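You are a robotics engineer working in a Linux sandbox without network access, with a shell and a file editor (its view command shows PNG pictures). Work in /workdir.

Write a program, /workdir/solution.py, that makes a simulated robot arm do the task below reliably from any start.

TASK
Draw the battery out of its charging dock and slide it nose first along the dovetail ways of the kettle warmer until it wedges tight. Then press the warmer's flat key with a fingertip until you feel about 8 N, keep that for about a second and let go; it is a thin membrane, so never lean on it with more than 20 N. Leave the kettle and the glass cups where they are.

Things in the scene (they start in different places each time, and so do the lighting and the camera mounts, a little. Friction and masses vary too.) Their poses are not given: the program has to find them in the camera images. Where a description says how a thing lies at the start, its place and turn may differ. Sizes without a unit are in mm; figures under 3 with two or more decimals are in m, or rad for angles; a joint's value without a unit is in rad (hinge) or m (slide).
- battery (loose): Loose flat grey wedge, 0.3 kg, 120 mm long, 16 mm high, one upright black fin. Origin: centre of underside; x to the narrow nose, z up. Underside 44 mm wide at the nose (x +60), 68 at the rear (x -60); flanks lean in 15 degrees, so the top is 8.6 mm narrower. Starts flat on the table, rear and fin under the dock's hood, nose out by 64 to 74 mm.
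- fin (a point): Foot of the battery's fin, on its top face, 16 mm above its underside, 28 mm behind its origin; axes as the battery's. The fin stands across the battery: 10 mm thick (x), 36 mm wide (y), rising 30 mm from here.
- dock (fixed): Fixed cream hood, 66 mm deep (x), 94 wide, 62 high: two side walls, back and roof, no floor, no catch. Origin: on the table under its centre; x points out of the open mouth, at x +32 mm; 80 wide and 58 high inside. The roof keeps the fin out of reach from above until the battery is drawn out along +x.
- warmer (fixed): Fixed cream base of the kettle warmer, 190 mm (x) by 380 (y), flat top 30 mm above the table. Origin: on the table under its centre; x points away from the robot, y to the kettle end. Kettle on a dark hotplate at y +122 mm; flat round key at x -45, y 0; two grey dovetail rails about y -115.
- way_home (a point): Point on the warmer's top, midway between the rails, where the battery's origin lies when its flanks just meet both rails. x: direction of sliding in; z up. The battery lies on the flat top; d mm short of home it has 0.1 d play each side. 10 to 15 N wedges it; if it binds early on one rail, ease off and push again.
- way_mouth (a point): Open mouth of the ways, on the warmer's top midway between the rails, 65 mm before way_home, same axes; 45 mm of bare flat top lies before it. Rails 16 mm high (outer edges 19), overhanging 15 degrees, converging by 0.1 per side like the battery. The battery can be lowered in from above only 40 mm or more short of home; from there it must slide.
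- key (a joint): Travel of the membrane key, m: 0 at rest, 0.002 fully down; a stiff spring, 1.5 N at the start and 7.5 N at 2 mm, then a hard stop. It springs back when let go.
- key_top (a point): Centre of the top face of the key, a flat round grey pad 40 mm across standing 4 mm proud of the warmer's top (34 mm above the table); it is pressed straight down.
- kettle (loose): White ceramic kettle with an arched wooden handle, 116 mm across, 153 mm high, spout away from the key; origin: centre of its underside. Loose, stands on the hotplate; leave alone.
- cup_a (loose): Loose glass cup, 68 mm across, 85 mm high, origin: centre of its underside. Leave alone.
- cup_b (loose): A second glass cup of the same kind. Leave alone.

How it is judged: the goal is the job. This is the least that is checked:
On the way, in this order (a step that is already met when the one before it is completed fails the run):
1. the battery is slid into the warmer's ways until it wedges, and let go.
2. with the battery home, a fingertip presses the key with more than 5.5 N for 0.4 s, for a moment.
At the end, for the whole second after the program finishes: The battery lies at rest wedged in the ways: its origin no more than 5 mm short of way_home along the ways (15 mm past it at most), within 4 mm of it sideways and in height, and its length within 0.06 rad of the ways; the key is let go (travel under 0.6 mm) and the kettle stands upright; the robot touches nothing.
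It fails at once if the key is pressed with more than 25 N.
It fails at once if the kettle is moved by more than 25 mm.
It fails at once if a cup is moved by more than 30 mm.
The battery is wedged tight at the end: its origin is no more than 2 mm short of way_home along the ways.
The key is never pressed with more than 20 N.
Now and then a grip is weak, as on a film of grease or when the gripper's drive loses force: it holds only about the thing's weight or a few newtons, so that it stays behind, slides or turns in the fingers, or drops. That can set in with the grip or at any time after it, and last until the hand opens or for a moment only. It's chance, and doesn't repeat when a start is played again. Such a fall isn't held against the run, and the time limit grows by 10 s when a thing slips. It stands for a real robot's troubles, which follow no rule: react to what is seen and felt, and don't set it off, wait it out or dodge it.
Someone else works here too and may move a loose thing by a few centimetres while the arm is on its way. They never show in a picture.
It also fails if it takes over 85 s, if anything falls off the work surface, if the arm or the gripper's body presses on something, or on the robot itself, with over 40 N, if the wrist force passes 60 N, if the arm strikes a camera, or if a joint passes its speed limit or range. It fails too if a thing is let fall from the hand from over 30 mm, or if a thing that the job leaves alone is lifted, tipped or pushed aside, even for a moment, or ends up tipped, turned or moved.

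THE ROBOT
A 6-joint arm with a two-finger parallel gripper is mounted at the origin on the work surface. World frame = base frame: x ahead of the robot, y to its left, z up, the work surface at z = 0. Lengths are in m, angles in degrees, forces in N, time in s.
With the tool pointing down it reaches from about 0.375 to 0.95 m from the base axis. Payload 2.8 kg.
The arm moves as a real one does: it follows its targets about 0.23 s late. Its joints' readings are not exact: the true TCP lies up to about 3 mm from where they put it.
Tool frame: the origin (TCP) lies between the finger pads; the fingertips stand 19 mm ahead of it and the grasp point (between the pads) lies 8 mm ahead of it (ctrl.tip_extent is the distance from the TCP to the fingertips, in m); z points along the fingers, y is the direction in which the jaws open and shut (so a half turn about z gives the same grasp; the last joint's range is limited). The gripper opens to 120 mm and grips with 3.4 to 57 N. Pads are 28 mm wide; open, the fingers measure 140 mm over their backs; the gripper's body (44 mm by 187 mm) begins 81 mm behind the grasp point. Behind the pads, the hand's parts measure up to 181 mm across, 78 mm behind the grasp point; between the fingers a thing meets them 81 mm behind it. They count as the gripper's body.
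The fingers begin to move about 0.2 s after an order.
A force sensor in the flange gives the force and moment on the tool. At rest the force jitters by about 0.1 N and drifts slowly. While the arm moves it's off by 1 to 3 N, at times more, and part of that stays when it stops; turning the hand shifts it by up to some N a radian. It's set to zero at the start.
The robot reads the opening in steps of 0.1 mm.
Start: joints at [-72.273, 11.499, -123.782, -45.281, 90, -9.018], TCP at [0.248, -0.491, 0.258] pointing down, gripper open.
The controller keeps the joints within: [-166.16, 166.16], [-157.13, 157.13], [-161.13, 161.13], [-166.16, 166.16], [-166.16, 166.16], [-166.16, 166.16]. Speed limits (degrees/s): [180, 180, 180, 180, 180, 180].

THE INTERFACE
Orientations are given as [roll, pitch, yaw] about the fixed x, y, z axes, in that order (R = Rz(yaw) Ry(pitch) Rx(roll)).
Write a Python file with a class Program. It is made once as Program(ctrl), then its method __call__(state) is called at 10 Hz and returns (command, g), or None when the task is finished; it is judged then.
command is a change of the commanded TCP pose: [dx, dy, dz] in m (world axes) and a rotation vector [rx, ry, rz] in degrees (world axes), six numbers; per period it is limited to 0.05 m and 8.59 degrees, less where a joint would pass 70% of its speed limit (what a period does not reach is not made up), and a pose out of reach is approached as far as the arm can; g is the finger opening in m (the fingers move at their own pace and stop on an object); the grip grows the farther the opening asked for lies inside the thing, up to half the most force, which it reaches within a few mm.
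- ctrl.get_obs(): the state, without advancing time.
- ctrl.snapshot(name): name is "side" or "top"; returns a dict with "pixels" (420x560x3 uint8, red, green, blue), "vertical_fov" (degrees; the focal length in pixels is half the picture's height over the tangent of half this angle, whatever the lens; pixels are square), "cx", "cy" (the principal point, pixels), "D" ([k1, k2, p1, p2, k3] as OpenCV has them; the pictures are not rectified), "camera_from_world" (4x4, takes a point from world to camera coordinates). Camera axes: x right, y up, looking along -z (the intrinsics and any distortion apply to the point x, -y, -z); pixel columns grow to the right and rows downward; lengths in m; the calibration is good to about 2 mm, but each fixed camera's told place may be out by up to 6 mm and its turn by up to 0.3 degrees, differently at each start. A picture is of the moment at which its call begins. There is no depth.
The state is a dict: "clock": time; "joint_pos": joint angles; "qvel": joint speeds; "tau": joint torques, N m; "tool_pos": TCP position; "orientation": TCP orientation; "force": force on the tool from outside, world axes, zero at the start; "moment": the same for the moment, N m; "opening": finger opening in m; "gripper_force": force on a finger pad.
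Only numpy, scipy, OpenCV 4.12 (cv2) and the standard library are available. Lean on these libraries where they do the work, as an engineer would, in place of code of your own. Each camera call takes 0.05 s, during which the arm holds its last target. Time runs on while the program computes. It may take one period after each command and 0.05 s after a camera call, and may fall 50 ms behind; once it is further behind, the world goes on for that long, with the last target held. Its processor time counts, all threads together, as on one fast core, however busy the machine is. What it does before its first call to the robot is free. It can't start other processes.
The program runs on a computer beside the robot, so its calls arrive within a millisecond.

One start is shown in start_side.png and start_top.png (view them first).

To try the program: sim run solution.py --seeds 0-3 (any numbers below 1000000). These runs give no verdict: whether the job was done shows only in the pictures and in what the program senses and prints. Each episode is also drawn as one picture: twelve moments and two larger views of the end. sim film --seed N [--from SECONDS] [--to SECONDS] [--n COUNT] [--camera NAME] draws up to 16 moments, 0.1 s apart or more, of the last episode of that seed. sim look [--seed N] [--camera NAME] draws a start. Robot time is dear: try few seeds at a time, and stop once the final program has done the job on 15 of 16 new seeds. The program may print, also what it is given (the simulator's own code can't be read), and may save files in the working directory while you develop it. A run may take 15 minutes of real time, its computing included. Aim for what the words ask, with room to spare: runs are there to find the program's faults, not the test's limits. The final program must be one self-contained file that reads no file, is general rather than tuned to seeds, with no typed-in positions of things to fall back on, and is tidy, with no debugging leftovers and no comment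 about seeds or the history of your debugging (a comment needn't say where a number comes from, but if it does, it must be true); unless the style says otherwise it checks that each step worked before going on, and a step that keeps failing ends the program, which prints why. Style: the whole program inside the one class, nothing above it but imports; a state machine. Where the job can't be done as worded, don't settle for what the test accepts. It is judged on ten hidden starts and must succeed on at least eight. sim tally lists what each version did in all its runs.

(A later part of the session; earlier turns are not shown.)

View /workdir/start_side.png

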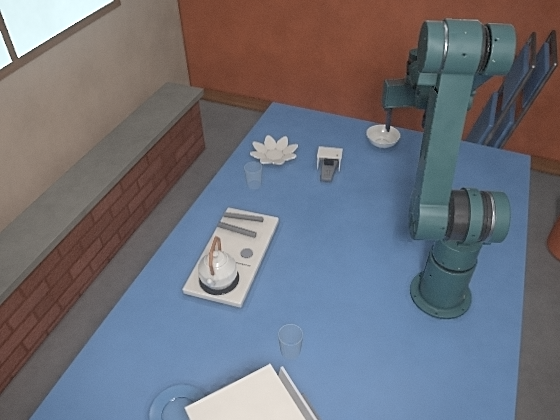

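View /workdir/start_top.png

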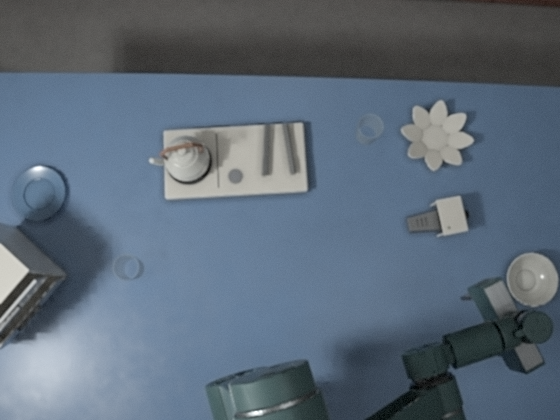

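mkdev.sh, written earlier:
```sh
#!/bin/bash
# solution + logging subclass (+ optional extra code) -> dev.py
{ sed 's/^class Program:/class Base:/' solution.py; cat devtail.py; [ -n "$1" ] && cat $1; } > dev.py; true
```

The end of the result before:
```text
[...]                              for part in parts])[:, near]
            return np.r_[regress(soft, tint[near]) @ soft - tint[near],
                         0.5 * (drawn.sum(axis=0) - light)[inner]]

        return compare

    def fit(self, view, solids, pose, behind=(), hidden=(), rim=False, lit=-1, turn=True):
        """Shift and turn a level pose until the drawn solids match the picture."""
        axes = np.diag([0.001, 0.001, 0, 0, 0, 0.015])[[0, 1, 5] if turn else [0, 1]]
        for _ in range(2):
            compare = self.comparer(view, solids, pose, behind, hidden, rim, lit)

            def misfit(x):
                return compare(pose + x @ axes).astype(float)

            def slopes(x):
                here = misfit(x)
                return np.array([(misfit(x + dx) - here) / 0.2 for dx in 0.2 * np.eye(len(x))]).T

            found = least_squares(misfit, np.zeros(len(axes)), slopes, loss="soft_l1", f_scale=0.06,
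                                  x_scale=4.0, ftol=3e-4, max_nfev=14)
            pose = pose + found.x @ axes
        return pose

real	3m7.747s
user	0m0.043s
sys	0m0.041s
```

```bash
cd /workdir; cat solution.py
```

```bash
cd /workdir; cat ed1.py mkdev.sh devtail.py tr.py ov2.py hv.py st.py; sim tally | tail -30
```

```text
import cv2
import numpy as np
from scipy.optimize import least_squares, linprog
from scipy.spatial.transform import Rotation


class Program:
    """Moves the battery from its dock into the warmer's ways, then presses the key.

    A state machine: each state is a generator that yields one command per period
    and returns the name of the next state (None ends the program).

        survey -> find -> draw -> pick -> carry -> lower -> push -> inspect -> press
        on trouble: (put_down ->) retreat -> find

    A pose is [x, y, z, roll, pitch, yaw] in m and rad.
    """

    PERIOD = 0.1
    MAX_VISITS = 5              # a state entered more often than this keeps failing
    UP = np.array([0.0, 0.0, 1.0])

    # In the battery's frame.
    FIN_X = -0.028
    FIN_THICKNESS = 0.010
    FIN_CENTRE = np.array([FIN_X, 0.0, 0.031])
    NOSE_GRIP = np.array([0.033, 0.0, 0.005])       # where the fingertips go
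    FIN_GRIP = np.array([FIN_X, 0.0, 0.021])
    # In the dock's frame.
    MOUTH_X = 0.032
    DOCKED = np.array([0.041, 0.0, 0.0])            # the battery with its nose 69 mm out
    # In the warmer's frame.
    HOME = np.array([0.015, -0.115, 0.030])
    KEY = np.array([-0.045, 0.0, 0.034])

    CARRY_HEIGHT = 0.064        # of the battery's underside; the rails reach 0.049
    ENTRY = 0.086               # set down this short of home, its weight over the warmer
    NEAREST = 0.39              # to the base axis, with room to spare in the arm's reach
    FIN_OPENING = 0.050
    CAGE_OPENING = 0.016        # the fin is free to centre itself between the pads
    EMPTY = 0.007               # an opening under this holds nothing
    WEDGE_FORCE = 13.0
    KEY_FORCE = 8.0

    # Corner indices of a solid's faces, anticlockwise from outside.
    FACES = np.array([[4, 5, 6, 7], [0, 1, 5, 4], [1, 2, 6, 5],
                      [2, 3, 7, 6], [3, 0, 4, 7], [3, 2, 1, 0]])
    COLOUR_BLUR = 2.3           # px by which colour is softer than brightness in the pictures

    def __init__(self, ctrl):
        cv2.setNumThreads(1)
        self.ctrl = ctrl
        self.body = self.prism([(60, 22), (-60, 34), (-60, -34), (60, -22)], 0,
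                               [(60, 17.7), (-60, 29.7), (-60, -29.7), (60, -17.7)], 16)
        self.fin = self.box(-33, -23, -18, 18, 16, 46)
        self.hood = self.box(-34, 32, -47, 47, 0, 62)
        self.base = self.box(-95, 95, -190, 190, 0, 30)
        self.kettle = self.prism([(58, 190), (-58, 190), (-58, 62), (58, 62)], 30,
                                 [(15, 200), (-15, 200), (-15, 75), (15, 75)], 183)
        self.rails = []
        for side in (-1, 1):
            foot = [(x, -115 + side * y) for x, y in
                    [(-50, 34.5), (90, 20.5), (90, 32.5), (-50, 46.5)]][::side]
            self.rails.append(self.prism(foot, 30, [(x, y - side * 4.3) for x, y in foot], 47))

        self.mount = {"top": np.eye(4), "side": np.eye(4)}      # corrections to the cameras
        self.white = {}                 # tint of the warmer's top in each camera
        self.bias = np.zeros(3)         # where the arm finds a thing, less where it is seen
        self.warmer = self.dock = self.battery = None
        self.obs = self.pos = self.rot = self.opening = self.park = None
        self.flip = 0.0                 # half turn of the hand chosen for the fin
        self.sure_grip = False          # the fin was taken upright and at a known height
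        self.visits = {}
        self.trouble = "none"
        self.machine = self.run()

    def __call__(self, state):
        self.obs = state
        command = next(self.machine, None)
        return None if command is None else (command, self.opening)

    def run(self):
        self.sync()
        self.opening = self.obs["opening"]
        self.park = self.pos, self.rot
        state = "survey"
        while state:
            self.visits[state] = self.visits.get(state, 0) + 1
            if self.visits[state] > self.MAX_VISITS:
                self.say(f"giving up: '{state}' keeps failing; last trouble: {self.trouble}")
                return
            state = yield from getattr(self, "state_" + state)()

    def say(self, text):
        print(f"[{self.obs['clock']:5.1f} s] {text}")

    def fault(self, why, next_state):
        self.trouble = why
        self.say(f"{why} -> {next_state}")
        return next_state

    # ------------------------------------------------------------------ states

    def state_survey(self):
        """Find the warmer and the dock, and make the two cameras agree on them."""
        yield from self.wait(0.1)
        views = top, side = self.look("top"), self.look("side")
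        warmer = self.find_warmer(top, (0.6, 0, 0), (0.25, 0.5), np.arange(-1, 1, 0.04), 0.005)
        if warmer is None:
            return self.fault("no warmer in sight", "survey")
        warmer = self.fit(top, [self.base], warmer, rim=True,
                          hidden=self.placed(warmer, self.rails + [self.kettle]))
        aside = self.find_warmer(side, warmer[:3], (0.04, 0.04), [warmer[5]], 0.002)
        warmers = [self.centre_on_key(view, pose) for view, pose in zip(views, (warmer, aside))]
        if any(pose is None for pose in warmers):
            return self.fault("the key is not seen on the warmer", "survey")
        for view, pose in zip(views, warmers):
            inside = self.outline(view, [self.place(pose, self.base)], -6)
            self.white[view["name"]] = np.percentile(view["tint"][inside], 70)
        dock = self.find_dock(top)
        if dock is None:
            return self.fault("no dock in sight", "survey")
        docks = [self.fit_dock(view, dock + pose - warmers[0]) for view, pose in zip(views, warmers)]
        self.reconcile(views, warmers, docks)
        self.battery = self.offset(self.dock, self.DOCKED)
        return "find"

    def state_find(self):
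        """With the arm parked, find the battery and decide what it needs next."""
        yield from self.wait(0.1)
        pose = self.find_battery([self.look("top"), self.look("side")], self.battery)
        if pose is None:
            return self.fault("no upright battery in sight", "find")
        self.battery = pose
        return "draw" if self.draw_distance(pose, 0.008) > 0 else "pick"

    def state_draw(self):
        """Take the nose by its flanks and pull until the battery is clear of the hood."""
        if not (yield from self.approach(self.nose_grasp, 0.088)):
            return self.fault("the battery is not where it was", "retreat")
        yield from self.grip(0.025)
        start, width, tare = self.pos, self.obs["opening"], self.force()
        if not 0.036 < width < 0.058:
            return self.fault("missed the battery's nose", "retreat")

        def slipping():
            return abs(self.obs["opening"] - width) > 0.002

        def stuck():
            return np.linalg.norm((self.force() - tare)[:2]) > 15

        pull = max(self.draw_distance(self.battery, 0.021), 0.0) * self.heading(self.dock)
        drawn = yield from self.move(start + pull, speed=0.06, stop=lambda: slipping() or stuck())
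        yield from self.settle()
        drawn, nose = drawn and not slipping(), self.pos
        self.battery[:2] += (nose - start)[:2] * (1.0 if drawn else 0.5)
        yield from self.grip(0.072)
        yield from self.move(self.pos + 0.06 * self.UP)
        if not drawn:
            return self.fault("the battery slipped or stuck on its way out", "draw")
        pose = self.track_battery(self.battery)
        if pose is None:
            return self.fault("lost sight of the battery", "retreat")
        self.battery = pose
        # The jaws have centred the nose, which shows the cameras' error across it.
        across = np.cross(self.UP, self.heading(pose))
        error = (nose - self.place(pose, self.NOSE_GRIP) - self.bias) @ across
        if abs(error) < 0.013:
            self.bias += error * across
        if self.draw_distance(pose, 0.008) > 0:
            return self.fault("the battery stayed behind", "draw")
        self.say("battery drawn out")
        return "pick"

    def state_pick(self):
        """Take the fin by its flat faces, which squares the battery to the hand."""
        self.choose_flip()
        self.sure_grip = not self.battery[3:5].any()
        if not (yield from self.approach(self.fin_grasp, self.FIN_OPENING)):
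            return self.fault("the battery is not where it was", "retreat")
        if self.in_ways(self.battery):
            return "push"
        on_table = not self.over_warmer(self.battery)
        if not on_table and not (yield from self.close_gently()):
            return self.fault("the fingers cannot close on the fin", "retreat")
        yield from self.grip(0.0)
        if self.empty():
            return self.fault("missed the fin", "retreat")
        tare = self.force()
        if on_table:
            self.refine_bias(0.02, 1.0)
        elif not (yield from self.creep(self.UP, 0.012, 0.008,
                                        lambda: tare[2] - self.force()[2] > 15)):
            yield from self.grip(self.CAGE_OPENING)
            return self.fault("the battery is under the rails already", "push")
        rise = self.CARRY_HEIGHT if on_table else 0.03
        if not (yield from self.move(self.pos + rise * self.UP, stop=self.empty)):
            return self.lost_grip()
        return "carry"

    def state_carry(self):
        """Stop short of the warmer to see how the battery hangs, then go over the ways."""
        entry = self.offset(self.warmer, self.HOME + [-self.ENTRY, 0, 0])
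        entry[2] = self.CARRY_HEIGHT
        # Off the warmer's near corner, on the robot's side of whatever stands next to it.
        for back in np.linspace(0.10, 0, 11):
            beside, rot = self.fin_grasp(self.offset(entry, [-back, -0.135, 0]))
            if np.hypot(*beside[:2]) > self.NEAREST:
                break
        beside[2] = max(beside[2], self.pos[2])
        if not (yield from self.convey(beside, rot)):
            return self.lost_grip()
        if not self.sure_grip:
            return self.fault("the battery may hang askew", "put_down")
        tolerance, weight = (0.010, 0.0) if self.dock_in_backdrop() else (0.007, 0.7)
        # A misfit that outlasts a fresh grip is the picture's; the touch in the ways will tell.
        if not self.refine_bias(tolerance, weight) and "put_down" not in self.visits:
            return self.fault("the battery has shifted in the fingers", "put_down")
        if not (yield from self.convey(*self.fin_grasp(entry))):
            return self.lost_grip()
        return "lower"

    def state_lower(self):
        """Set the battery down between the rails."""
        start, tare = self.pos, self.force()
        floor = self.pos[2] - (self.held_pose()[2] - self.HOME[2])

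        def touching():
            return self.force()[2] - tare[2] > 3.0 or not self.holding()

        for height, speed in ((0.023, 0.05), (0.002, 0.014), (-0.005, 0.004)):
            if not (yield from self.creep(-self.UP, self.pos[2] - floor - height, speed, touching)):
                break
        if self.empty():
            return self.lost_grip()
        if self.obs["tool_pos"][2] - floor > 0.008:
            yield from self.move(start, speed=0.08)
            self.sure_grip = False
            return self.fault("the battery came down on a rail", "carry")
        yield from self.grip(self.CAGE_OPENING)
        self.say("battery set down in the ways")
        return "push"

    def state_push(self):
        """Slide the battery home with the rear pad; push again until it gives no more."""
        before = np.inf
        for _ in range(4):
            load = yield from self.shove()
            short = self.shortfall()
            wedged = load is not None and before - short < 0.001 and short < 0.010
            before = short
            self.opening = self.obs["opening"] + 0.007      # eases off, the joints at rest
            yield from self.halt()
            yield from self.wait(0.5)
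            if wedged or short < -0.015:
                break
        self.battery = self.offset(self.warmer, self.HOME - [short, 0, 0])
        yield from self.move(self.pos + 0.07 * self.UP)
        if not wedged:
            return self.fault("the battery does not wedge", "retreat")
        self.say(f"battery wedged with {load:.1f} N")
        return "inspect"

    def shortfall(self):
        """How far short of home a battery lies whose fin is against the rear pad."""
        home = self.fin_grasp(self.offset(self.warmer, self.HOME))[0]
        slack = (self.obs["opening"] - self.FIN_THICKNESS) / 2
        return (home - self.obs["tool_pos"]) @ self.heading(self.warmer) + slack

    def shove(self):
        """Push along the ways until they bear the wedging force; that force, or None.

        The wrist gives downwards under load, and the pad's friction would then pin the
        battery to the top. So the hand yields upwards and sideways, and only a push that
        is nearly along the ways counts.
        """
        frame = Rotation.from_euler("z", self.warmer[5])
        start, steady = self.pos, 0
        tare = yield from self.mean_force()
        for tick in range(150):
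            back, aside, up = frame.inv().apply(self.force() - tare) * [-1, 1, 1]
            short = self.shortfall()
            firm = back > self.WEDGE_FORCE - 1.5 and np.hypot(aside, up) < 0.4 * back
            steady = steady + 1 if firm else 0
            if steady == 3:
                return back
            forced_open = self.obs["opening"] > self.opening + 0.004
            if short < -0.015 or back > 25 or forced_open:
                break
            cruise = np.clip(0.9 * (short - 0.004), 0.004, min(0.004 + 0.002 * tick, 0.025))
            speed = cruise * np.clip((self.WEDGE_FORCE - back) / 8, -0.2, 1)
            give = np.array([0.0005 * aside, 0.0006 * (up - 0.1 * back - 0.3)])
            strayed = frame.inv().apply(self.pos - start)[1:]
            give[(np.abs(strayed) > 0.010) & (give * strayed > 0)] = 0
            yield self.step(self.pos + frame.apply([speed, *give]) * self.PERIOD)
        return None

    def state_inspect(self):
        """Check the wedged place against home, as felt and, if the fin shows, as seen."""
        yield from self.settle()
        home = self.offset(self.warmer, self.HOME)
        seen = self.track_battery(self.battery)
        if seen is not None:
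            self.battery = (self.battery + seen) / 2
        short = -self.local(home, self.battery[:3])[0]
        if short > 0.005:
            return self.fault(f"the battery is {short * 1000:.0f} mm short of home", "retreat")
        return "press"

    def state_press(self):
        """Press the key with one fingertip; a slight lean keeps the other one clear."""
        self.opening = 0.060
        ahead = self.heading(self.warmer)
        lean = Rotation.from_rotvec(np.radians(3) * np.cross(ahead, self.UP))
< truncated lines 315-706 >
...pan]
        xs, ys = (c + cell * np.arange(-n - margin, n + margin + 1) for c, n in zip(centre, half))
        rows, cols = 2 * half[0] + 1, 2 * half[1] + 1
        layers = []
        for image, points, weight in probes:
            points = points.reshape(-1, 3)
            plane = self.sample(view, image, self.grid(xs, ys, centre[2] + points[:, 2].mean()))
            layers.append((plane * np.float32(weight / len(points)), points))
        best, pose = -np.inf, None
        for yaw in yaws:
            score = np.zeros((rows, cols), np.float32)
            turn = Rotation.from_euler("z", yaw)
            for plane, points in layers:
                for i, j in np.rint(turn.apply(points)[:, :2] / cell).astype(int) + margin:
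                    score += plane[i:i + rows, j:j + cols]
            _, peak, _, (j, i) = cv2.minMaxLoc(score)
            if peak > best:
                best, pose = peak, np.array([xs[i + margin], ys[j + margin], centre[2], 0, 0, yaw])
        return best, pose

    def border(self, x0, x1, y0, y1, z, count):
        """Points along the four sides of a rectangle: +y, -y, -x, +x."""
        xs, ys = np.linspace(x0, x1, count), np.linspace(y0, y1, count)
        return np.concatenate([self.grid(xs, [y1, y0], z).swapaxes(0, 1),
                               self.grid([x0, x1], ys, z)])

    def find_warmer(self, view, centre, span, yaws, cell):
        solid = np.clip((view["tint"] - 0.55) / 0.6, -1, 1)
        probes = [(solid, self.border(-0.089, 0.089, -0.184, 0.184, 0.026, 12), 0.5),
                  (-solid, self.border(-0.107, 0.107, -0.202, 0.202, 0.02, 12), 0.5)]
        score, pose = self.search(view, probes, centre, span, yaws, cell)
        return pose if score > 0.35 else None

    def centre_on_key(self, view, pose):
        """Shift the warmer's pose so that the key, its sharpest mark, fits the picture."""
        if pose is None:
            return None
        angles = np.radians(np.arange(0, 360, 6))
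        spokes = np.c_[np.cos(angles), np.sin(angles), np.zeros(len(angles))]
        for reach in (0.012, 0.007, 0.004):
            radii = np.arange(0.02 - reach, 0.02 + reach, 0.0004)
            points = self.place(pose, self.KEY) - 0.001 * self.UP + spokes[:, None] * radii[:, None]
            shade = np.log(self.sample(view, view["light"], points) + 0.01)
            slope = np.gradient(cv2.blur(shade, (5, 1)), axis=1)
            sharp = slope.max(axis=1) > 0.5 * np.percentile(slope.max(axis=1), 70)
            rim = radii[slope.argmax(axis=1)]
            x, y, radius = least_squares(lambda c: (spokes[:, :2] @ c[:2] + c[2] - rim)[sharp] * 2000,
                                         [0, 0, 0.02], loss="cauchy", x_scale=0.001).x
            pose = pose + [x, y, 0, 0, 0, 0]
        return pose if abs(radius - 0.02) < 0.003 else None

    def find_dock(self, view):
        cream, grey, _, table = self.shades(view, self.hand_solids())
        probes = [(cream, self.border(-0.026, 0.024, -0.039, 0.039, 0.062, 5), 0.35),
                  (table, self.border(-0.052, 0.02, -0.072, 0.072, 0.05, 5)[:3], 0.2),
                  (grey, self.grid([0.06, 0.075, 0.09], [-0.013, 0, 0.013], 0.014), 0.3),
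                  (table, self.grid([0.07, 0.085, 0.1], [-0.042, 0.042], 0.008), 0.15)]
        score, pose = self.search(view, probes, (0.52, 0, 0), (0.32, 0.62),
                                  np.radians(np.arange(0, 360, 8)), 0.005)
        return pose if score > 0.6 else None

    def fit_dock(self, view, pose):
        battery = self.place(self.offset(pose, self.DOCKED), self.body)
        return self.fit(view, [self.hood], pose, behind=[battery], lit=2)

    def reconcile(self, views, warmers, docks):
        """Share out the cameras' disagreement as the likeliest errors of their mounts."""
        marks = np.array([[self.place(w, self.KEY), self.place(d, 0.06 * self.UP)]
                          for w, d in zip(warmers, docks)])

        def unpack(x):
            mounts = np.array([np.eye(4)] * 2)
            mounts[:, :3, 3] = 0.003 * x[:6].reshape(2, 3)
            mounts[:, :3, :3] = Rotation.from_rotvec(0.002 * x[6:12].reshape(2, 3)).as_matrix()
            return mounts, np.c_[0.005 * x[12:].reshape(2, 2), np.zeros(2)]

        def misfit(x):
            mounts, shift = unpack(x)
            errors = [self.pinhole(m @ v["T"], marks[0] + shift) - self.pinhole(v["T"], seen)
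                      for m, v, seen in zip(mounts, views, marks)]
            return np.r_[x[:12], np.ravel(errors / np.array([[0.0002], [0.0008]]))]

        mounts, shift = unpack(least_squares(misfit, np.zeros(16)).x)
        self.mount = {view["name"]: mount for view, mount in zip(views, mounts)}
        self.warmer = warmers[0] + np.r_[shift[0], 0, 0, 0]
        self.dock = docks[0] + np.r_[shift[1], 0, 0, 0]

    def obstructions(self):
        """What may hide the battery in a picture; the dock comes first."""
        return [self.place(self.dock, self.hood), self.place(self.warmer, self.kettle),
                *self.hand_solids()]

    def fit_battery(self, view, pose, turn=True):
        behind, hidden = self.placed(self.warmer, [self.base] + self.rails), self.obstructions()
        lens = np.linalg.inv(view["T"])[:2, 3]
        nearer = np.linalg.norm(pose[:2] - lens) < np.linalg.norm(self.dock[:2] - lens)
        if nearer and self.draw_distance(pose, 0.0) <= 0:
            behind.insert(0, hidden.pop(0))
        return self.fit(view, [self.body, self.fin], pose, behind, hidden, turn=turn)

    def search_battery(self, view, centre, span, yaws):
        _, grey, black, _ = self.shades(view, self.obstructions())
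        xs = np.array([-0.052, -0.008, 0.007, 0.022, 0.037, 0.052])
        inside = self.grid(xs, [-0.0085, 0, 0.0085], 0.014)
        inside[..., 1] *= (2 - xs / 0.12)[:, None]
        xs = np.linspace(-0.055, 0.055, 6)
        around = np.r_[[(x, s * (0.039 - 0.1 * x), 0.008) for x in xs for s in (-1, 1)],
                       self.grid([-0.072, 0.072], [-0.014, 0, 0.014], 0.008).reshape(-1, 3)]
        fin = self.grid([self.FIN_X], np.linspace(-0.012, 0.012, 5), 0.038)
        probes = [(grey, inside, 0.45), (-grey, around, 0.3), (black, fin, 0.25)]
        return self.search(view, probes, centre, (span, span), yaws, 0.003)

    def find_battery(self, views, near):
        """The battery's pose from both cameras: on the table, on the warmer or leaning on it."""
        top, side = views
        for turn in (40, 180):          # a fall seldom turns it far
            yaws = near[5] + np.radians(np.arange(-turn, turn + 1, 5))
            score, pose = self.search_battery(top, (*near[:2], 0), 0.15, yaws)
            if score > (0.3 if turn == 180 or self.over_warmer(pose) else 0.4):
                break
        else:
            return None
        if not self.over_warmer(pose):
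            return self.fit_battery(top, pose)
        # It lies on the top camera's ray; the fin in the side picture tells how high.
        ray = np.linalg.inv(top["T"])[:3, 3] - pose[:3]
        raised = [pose + np.r_[ray / ray[2] * z, 0, 0, 0] for z in np.arange(0, 0.056, 0.004)]
        raised = [(self.search_fin(side, p, 0.004)[0], p) for p in raised]
        pose = max(raised, key=lambda found: found[0])[1]
        along, across, _ = self.local(self.warmer, pose[:3]) - self.HOME
        if abs(across) < 0.025 and abs(self.wrap(pose[5] - self.warmer[5])) < 0.3:
            score, level = self.search_fin(side, self.offset(self.warmer, self.HOME + [along, 0, 0]),
                                           0.015)
            if score > 0.3 and self.in_ways(level):
                return level
        height = self.place(pose, self.FIN_CENTRE)[2]
        for _ in range(2):
            pose = self.fit_battery(top, pose)
            fin = self.place(pose, self.FIN_CENTRE)
            rests = [self.rest(fin, pose[5], inset) for inset in (0.006, 0.003, 0.0)]
            pose = min(rests, key=lambda p: abs(self.place(p, self.FIN_CENTRE)[2] - height))
        return pose

    def search_fin(self, view, near, span):
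        """Shift a level pose until its fin covers the darkest patch there; score above 0 if so."""
        shown = ~self.outline(view, self.obstructions(), 1)
        patch = self.outline(view, [self.place(near, self.fin)], 5) & shown
        if patch.sum() < 40:
            return -1.0, near
        dark, grey = np.percentile(view["light"][patch], [2, 55])
        contrast = max(grey - dark, 0.2)
        black = np.clip(1 + 2 * (grey - contrast - view["light"]) / contrast, -1, 1) * shown
        lean = Rotation.from_euler("xy", near[3:5])
        layers = [self.grid(self.FIN_X + np.array([-0.004, 0.004]), np.linspace(-0.016, 0.016, 5), z)
                  for z in (0.02, 0.031, 0.042)]
        probes = [(black.astype(np.float32), lean.apply(points.reshape(-1, 3)), 1 / 3)
                  for points in layers]
        score, pose = self.search(view, probes, near[:3], (span, span), [near[5]], 0.001)
        return score, np.r_[pose[:3], near[3:]]

    def rest(self, fin, yaw, inset):
        """How the battery lies with its fin over a place: as low as what is under it allows."""
        under = self.grid(np.linspace(inset - 0.06, 0.06 - inset, 40), np.linspace(-1, 1, 13), 0.0)
        under[..., 1] *= 0.028 - 0.1 * under[..., 0] - inset
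        under = under.reshape(-1, 3)
        pose = np.array([0, 0, 0, 0, 0, yaw])
        for _ in range(3):
            pose[:2] += (fin - self.place(pose, self.FIN_CENTRE))[:2]
            x, y, _ = self.local(self.warmer, self.place(pose, under)).T
            gap = np.abs(y - self.HOME[1]) - (0.0252 - 0.1 * x)
            ground = np.where((np.abs(x) < 0.095) & (np.abs(y) < 0.19), self.HOME[2], 0.0)
            ground[(x > -0.05) & (x < 0.09) & (gap > 0.003) & (gap < 0.014)] = 0.047
            z, along, across = linprog([1, -0.007, 0], -np.c_[np.ones(len(under)), under[:, :2]],
                                       -ground, bounds=[(0, 0.06), (-0.6, 0.6), (-0.6, 0.6)]).x
            pose[2:5] = np.round([z, np.arcsin(across), -np.arcsin(along)], 4)
        return pose

    def track_battery(self, near):
        """The battery's pose from the side camera, which sees it under the hand."""
        view = self.look("side")
        if self.holding():              # the pads fix its turn and nearly its place
            score, pose = self.search_battery(view, near[:3], 0.024, [near[5]])
            return self.fit_battery(view, pose, turn=False) if score > 0.2 else None
        if self.over_warmer(near):      # grey on grey: go by the fin alone
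            score, pose = self.search_fin(view, near, 0.015)
            return pose if score > 0 else None
        score, pose = self.search_battery(view, near[:3], 0.06,
                                          near[5] + np.radians(np.arange(-30, 31, 5)))
        return self.fit_battery(view, pose) if score > 0.25 else None

    def cover(self, view, rays, solid):
        """For each face of a solid that looks at the camera, its share of each pixel."""
        corners = (self.pinhole(view["T"], solid) * view["K"][0, 0])[self.FACES]
        edges = np.roll(corners, -1, axis=1) - corners
        normals = np.stack([-edges[..., 1], edges[..., 0]], axis=-1)
        front = (normals * corners).sum(axis=(1, 2)) > 0
        normals = (normals / np.linalg.norm(normals, axis=-1, keepdims=True))[front]
        reach = (normals * corners[front]).sum(axis=-1, keepdims=True)
        outside = normals.astype(np.float32) @ rays - reach.astype(np.float32)
        return np.maximum(0, 1 - (0.5 + 0.5 * np.tanh(0.8 * outside)).sum(axis=1))

    def comparer(self, view, solids, pose, behind, hidden, rim, lit):
        """A function of the pose: the drawn scene less the picture, near the thing.

        Each face's brightness and each solid's tint are fitted to the picture. The outline
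        is judged by tint, which shadows leave alone, and inner edges by brightness.
        """
        own = self.placed(pose, solids)
        x, y, w, h = cv2.boundingRect(self.outline(view, own, 10).astype(np.uint8))
        window = np.s_[y:y + h, x:x + w]
        pixels = np.mgrid[x:x + w, y:y + h].T.reshape(-1, 1, 2).astype(np.float32)
        rays = cv2.undistortPoints(pixels, view["K"], view["D"])[:, 0].T * np.float32(view["K"][0, 0])
        around = self.outline(view, own, 6)
        if rim:
            around &= ~self.outline(view, own, -10)
        shown = around & ~self.outline(view, hidden, 1)
        around = around[window].ravel()
        near = shown[window].ravel()
        inner = (self.outline(view, own, lit) & shown)[window].ravel()
        tint, light = view["tint"][window].ravel(), view["light"][window].ravel()
        back, front = ([c for c in (self.cover(view, rays, s) for s in group) if c.sum() > 3]
                       for group in (behind, hidden))

        def regress(columns, values):
            gram = (columns @ columns.T).astype(float) + 0.01 * np.eye(len(columns))
            return np.linalg.solve(gram, columns @ values).astype(np.float32)

        def compare(trial):
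            covers = [self.cover(view, rays, s) for s in self.placed(trial, solids)]
            if solids[-1] is self.fin:      # it is black all over
                covers[-1] = covers[-1].sum(axis=0, keepdims=True)
            covers = back + covers + front
            layers, clear = [], np.ones(w * h, np.float32)
            for cover in reversed(covers):
                layers.append(cover * clear)
                clear = clear * np.maximum(0, 1 - cover.sum(axis=0))
            faces = np.vstack(layers + [clear])
            drawn = faces * regress(faces[:, around], light[around])[:, None]
            parts = np.add.reduceat(drawn, np.cumsum([0] + [len(layer) for layer in layers]))
            soft = np.array([cv2.GaussianBlur(part.reshape(h, w), (0, 0), self.COLOUR_BLUR).ravel()
                             for part in parts])[:, near]
            return np.r_[regress(soft, tint[near]) @ soft - tint[near],
                         0.5 * (drawn.sum(axis=0) - light)[inner]]

        return compare

    def fit(self, view, solids, pose, behind=(), hidden=(), rim=False, lit=-1, turn=True):
        """Shift and turn a level pose until the drawn solids match the picture."""
        axes = np.diag([0.001, 0.001, 0, 0, 0, 0.015])[[0, 1, 5] if turn else [0, 1]]
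        for _ in range(2):
            compare = self.comparer(view, solids, pose, behind, hidden, rim, lit)

            def misfit(x):
                return compare(pose + x @ axes).astype(float)

            def slopes(x):
                here = misfit(x)
                return np.array([(misfit(x + dx) - here) / 0.2 for dx in 0.2 * np.eye(len(x))]).T

            found = least_squares(misfit, np.zeros(len(axes)), slopes, loss="soft_l1", f_scale=0.06,
                                  x_scale=4.0, ftol=3e-4, max_nfev=14)
            pose = pose + found.x @ axes
        return pose
```

```text
import re
s=open('solution.py').read()
def method(name,new):
    global s
    m=re.search(r'    def '+name+r'\(.*?(?=\n    def |\n    @|\n    # ---|\Z)',s,re.S); assert m,name
    s=s[:m.start()]+new.strip('\n')+('\n' if new.strip() else '')+s[m.end()+(0 if new.strip() else 1):]
def rep(a,b):
    global s
    assert s.count(a)==1,(s.count(a),a); s=s.replace(a,b)
def save(): open('solution.py','w').write(s)
#!/bin/bash
# solution + logging subclass (+ optional extra code) -> dev.py
{ sed 's/^class Program:/class Base:/' solution.py; cat devtail.py; [ -n "$1" ] && cat $1; } > dev.py; true


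import pickle, os
np.set_printoptions(precision=1, suppress=True, linewidth=200)
U = np.array([1000, 1000, 1000, 57.3, 57.3, 57.3])
class Rec:
    def __init__(s, c): s.c = c; s.tip_extent = c.tip_extent; s.shots = []
    def snapshot(s, n):
        r = s.c.snapshot(n); P = s.P
        s.shots.append((n, r, dict(P.obs), P.cur, P.bias.copy(), None if P.battery is None else P.battery.copy())); return r
class Program(Base):
    def __init__(s, c):
        s.rec = Rec(c); s.rec.P = s; s.log = []; s.cur = ''
        super().__init__(s.rec)
        for n in dir(s):
            if n.startswith('state_'):
                def w(f=getattr(s, n), n=n):
                    s.cur = n[6:]; return f()
                setattr(s, n, w)
    def track_battery(s, near):
        r = super().track_battery(near)
        s.say(f"  {s.cur} track {None if r is None else np.r_[s.local(near, r[:3]), s.wrap(r[3:]-near[3:])]*U} sc {s.sc:.2f} bias {s.bias*1e3}"); return r
    def find_battery(s, v, near):
        r = super().find_battery(v, near)
        s.say(f"  find {None if r is None else r*U} sc {s.sc:.2f} W {s.warmer[[0,1,5]]*U[[0,1,5]]} D {s.dock[[0,1,5]]*U[[0,1,5]]}"); return r
    def shove(s):
        r = yield from super().shove()
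        s.say(f"  shove {r} short {s.shortfall()*1e3:.2f} off {s.local(np.r_[s.fin_grasp(s.offset(s.warmer, s.HOME))[0], s.warmer[3:]], s.obs['tool_pos'])*1e3}"); return r
    def search(s, *a):
        r = super().search(*a); s.sc = r[0]; return r
    def __call__(s, st):
        r = super().__call__(st)
        if not hasattr(s, 'f'):
            import time
            fn = '/workdir/logs/%d.pk' % (time.time() * 1000 % 1e8); print(fn); s.f = open(fn, 'wb')
        pickle.dump(((s.cur, dict(st), s.pos.copy(), s.opening, s.bias.copy()), s.rec.shots, dict(W=s.warmer, D=s.dock, mount=s.mount, white=s.white)), s.f); s.f.flush()
        s.rec.shots = []
        return r
import pickle,sys,numpy as np
from scipy.spatial.transform import Rotation as R
np.set_printoptions(precision=1,suppress=True,linewidth=200,floatmode='fixed')
L=__import__('ld').rd(sys.argv[1]);a,b=map(float,sys.argv[2:4]);k=int(sys.argv[4]) if len(sys.argv)>4 else 1
W=L['W'];r=R.from_euler('z',-W[5])
for c,s,p,g,bias in [x for x in L['log'] if a<=x[1]['clock']<=b][::k]:
    o=W[:3]+r.inv().apply([-.013,-.115,0])
    print(c,'%.1f'%s['clock'],'cmd',r.apply(p-o-bias)*1e3,'act',r.apply(s['tool_pos']-o-bias)*1e3,'F',r.apply(s['force']),'M',r.apply(s['moment'])*100,'g %.1f %.1f'%(s['opening']*1e3,s['gripper_force']),'yaw %.1f'%(s['orientation'][2]-np.degrees(W[5])))
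from ov import *
out=[]
for a in sys.argv[1:]:
    k,t=a.split(':');L,P,c=load(k)
    for sh in L['shots']:
        if abs(sh[2]['clock']-float(t))<.3 and sh[0]=='side':
            v=view(P,c,sh);e=P.held_pose() if P.holding() else sh[5];p=P.track_battery(e);print(a,P.local(e,p[:3])*1e3,(p[5]-e[5])*57.3)
            out.append(overlay(P,v,sh,p,P.placed(e,[P.body]),z=6,r=33))
            x,y=P.project(v,p[:3]+[0,0,.012]).astype(int);out.append(cv2.cvtColor(cv2.resize(np.clip(60+150*v['tint'][y-33:y+33,x-33:x+33],0,255).astype(np.uint8),None,fx=6,fy=6),cv2.COLOR_GRAY2BGR))
sheet(out)
from ov import *
for k in sys.argv[1:]:
    L,P,c=load(k);r=[]
    for sh in L['shots'][2:]:
        v=view(P,c,sh)
        if sh[0]!='side' or sh[3] in('find','inspect'): continue
        e=P.held_pose() if P.holding() else sh[5];p=P.track_battery(e)
        if sh[3]!='draw': r.append(sh[3][0]+('H' if P.holding() else '')+str(np.r_[P.local(e,p[:3])[:2]*1e3,(p[5]-e[5])*57.3]))
    print(k,*r[:9])
from sh import *
from kc import key
np.set_printoptions(precision=1,suppress=True,linewidth=200)
def stripes(P,v,pose):
    xs=np.arange(-.005,.055,.00025);g=P.grid(xs,np.arange(-.008,.0081,.002),.016)
    s=P.sample(v,v['light'],P.place(pose,g.reshape(-1,3)).reshape(g.shape)).mean(1)
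    s=cv2.GaussianBlur(s,(0,0),5).ravel()-cv2.GaussianBlur(s,(0,0),20).ravel()
    i=[k for k in range(1,len(s)-1) if s[k]<s[k-1] and s[k]<=s[k+1]];i=sorted(sorted(i,key=lambda k:s[k])[:3]);return xs[i]*1e3
if __name__=='__main__':
 for k in sys.argv[1:]:
  L,P,c=load(k)
  for sh in L['shots'][2:]:
    v=view(P,c,sh)
    if sh[3] in('inspect','find','press') and sh[2]['clock']>25: print(k,sh[3],sh[0],'stripes vs home',stripes(P,v,P.offset(P.warmer,P.HOME)),'key',key(P,v,P.warmer))


versions 1-5: 21 runs
version 6, devB.py: 1 runs, on seeds 6; peak wrist force 61 N, highest fall 0 mm, largest shift of a thing to be left alone 0 mm
version 7, devB2.py: 1 runs, on seeds 4; peak wrist force 19 N, highest fall 0 mm, largest shift of a thing to be left alone 0 mm
version 8, devE.py: 1 runs, on seeds 8; peak wrist force 21 N, highest fall 2 mm, largest shift of a thing to be left alone 0 mm
version 9, devC.py: 1 runs, on seeds 7; peak wrist force 21 N, highest fall 10 mm, largest shift of a thing to be left alone 11 mm
version 10, devF.py: 1 runs, on seeds 11; peak wrist force 18 N, highest fall 4 mm, largest shift of a thing to be left alone 0 mm
version 11, devB.py: 1 runs, on seeds 6; peak wrist force 21 N, highest fall 1 mm, largest shift of a thing to be left alone 0 mm
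version 12, devB3.py: 1 runs, on seeds 9; peak wrist force 13 N, highest fall 0 mm, largest shift of a thing to be left alone 0 mm
version 13, devG.py: 1 runs, on seeds 10; peak wrist force 6 N, highest fall 1 mm, largest shift of a thing to be left alone 0 mm
version 14, devB3.py: 1 runs, on seeds 9; peak wrist force 19 N, highest fall 3 mm, largest shift of a thing to be left alone 0 mm
version 15, grab.py: 24 runs, on seeds 100-123; peak wrist force 1 N, highest fall 0 mm, largest shift of a thing to be left alone 0 mm
version 16, dev.py: 8 runs, on seeds 200-207; peak wrist force 20 N, highest fall 0 mm, largest shift of a thing to be left alone 0 mm
version 17, dev.py: 4 runs, on seeds 207-210; peak wrist force 43 N, highest fall 25 mm, largest shift of a thing to be left alone 0 mm
The program as it stands hasn't run.
```

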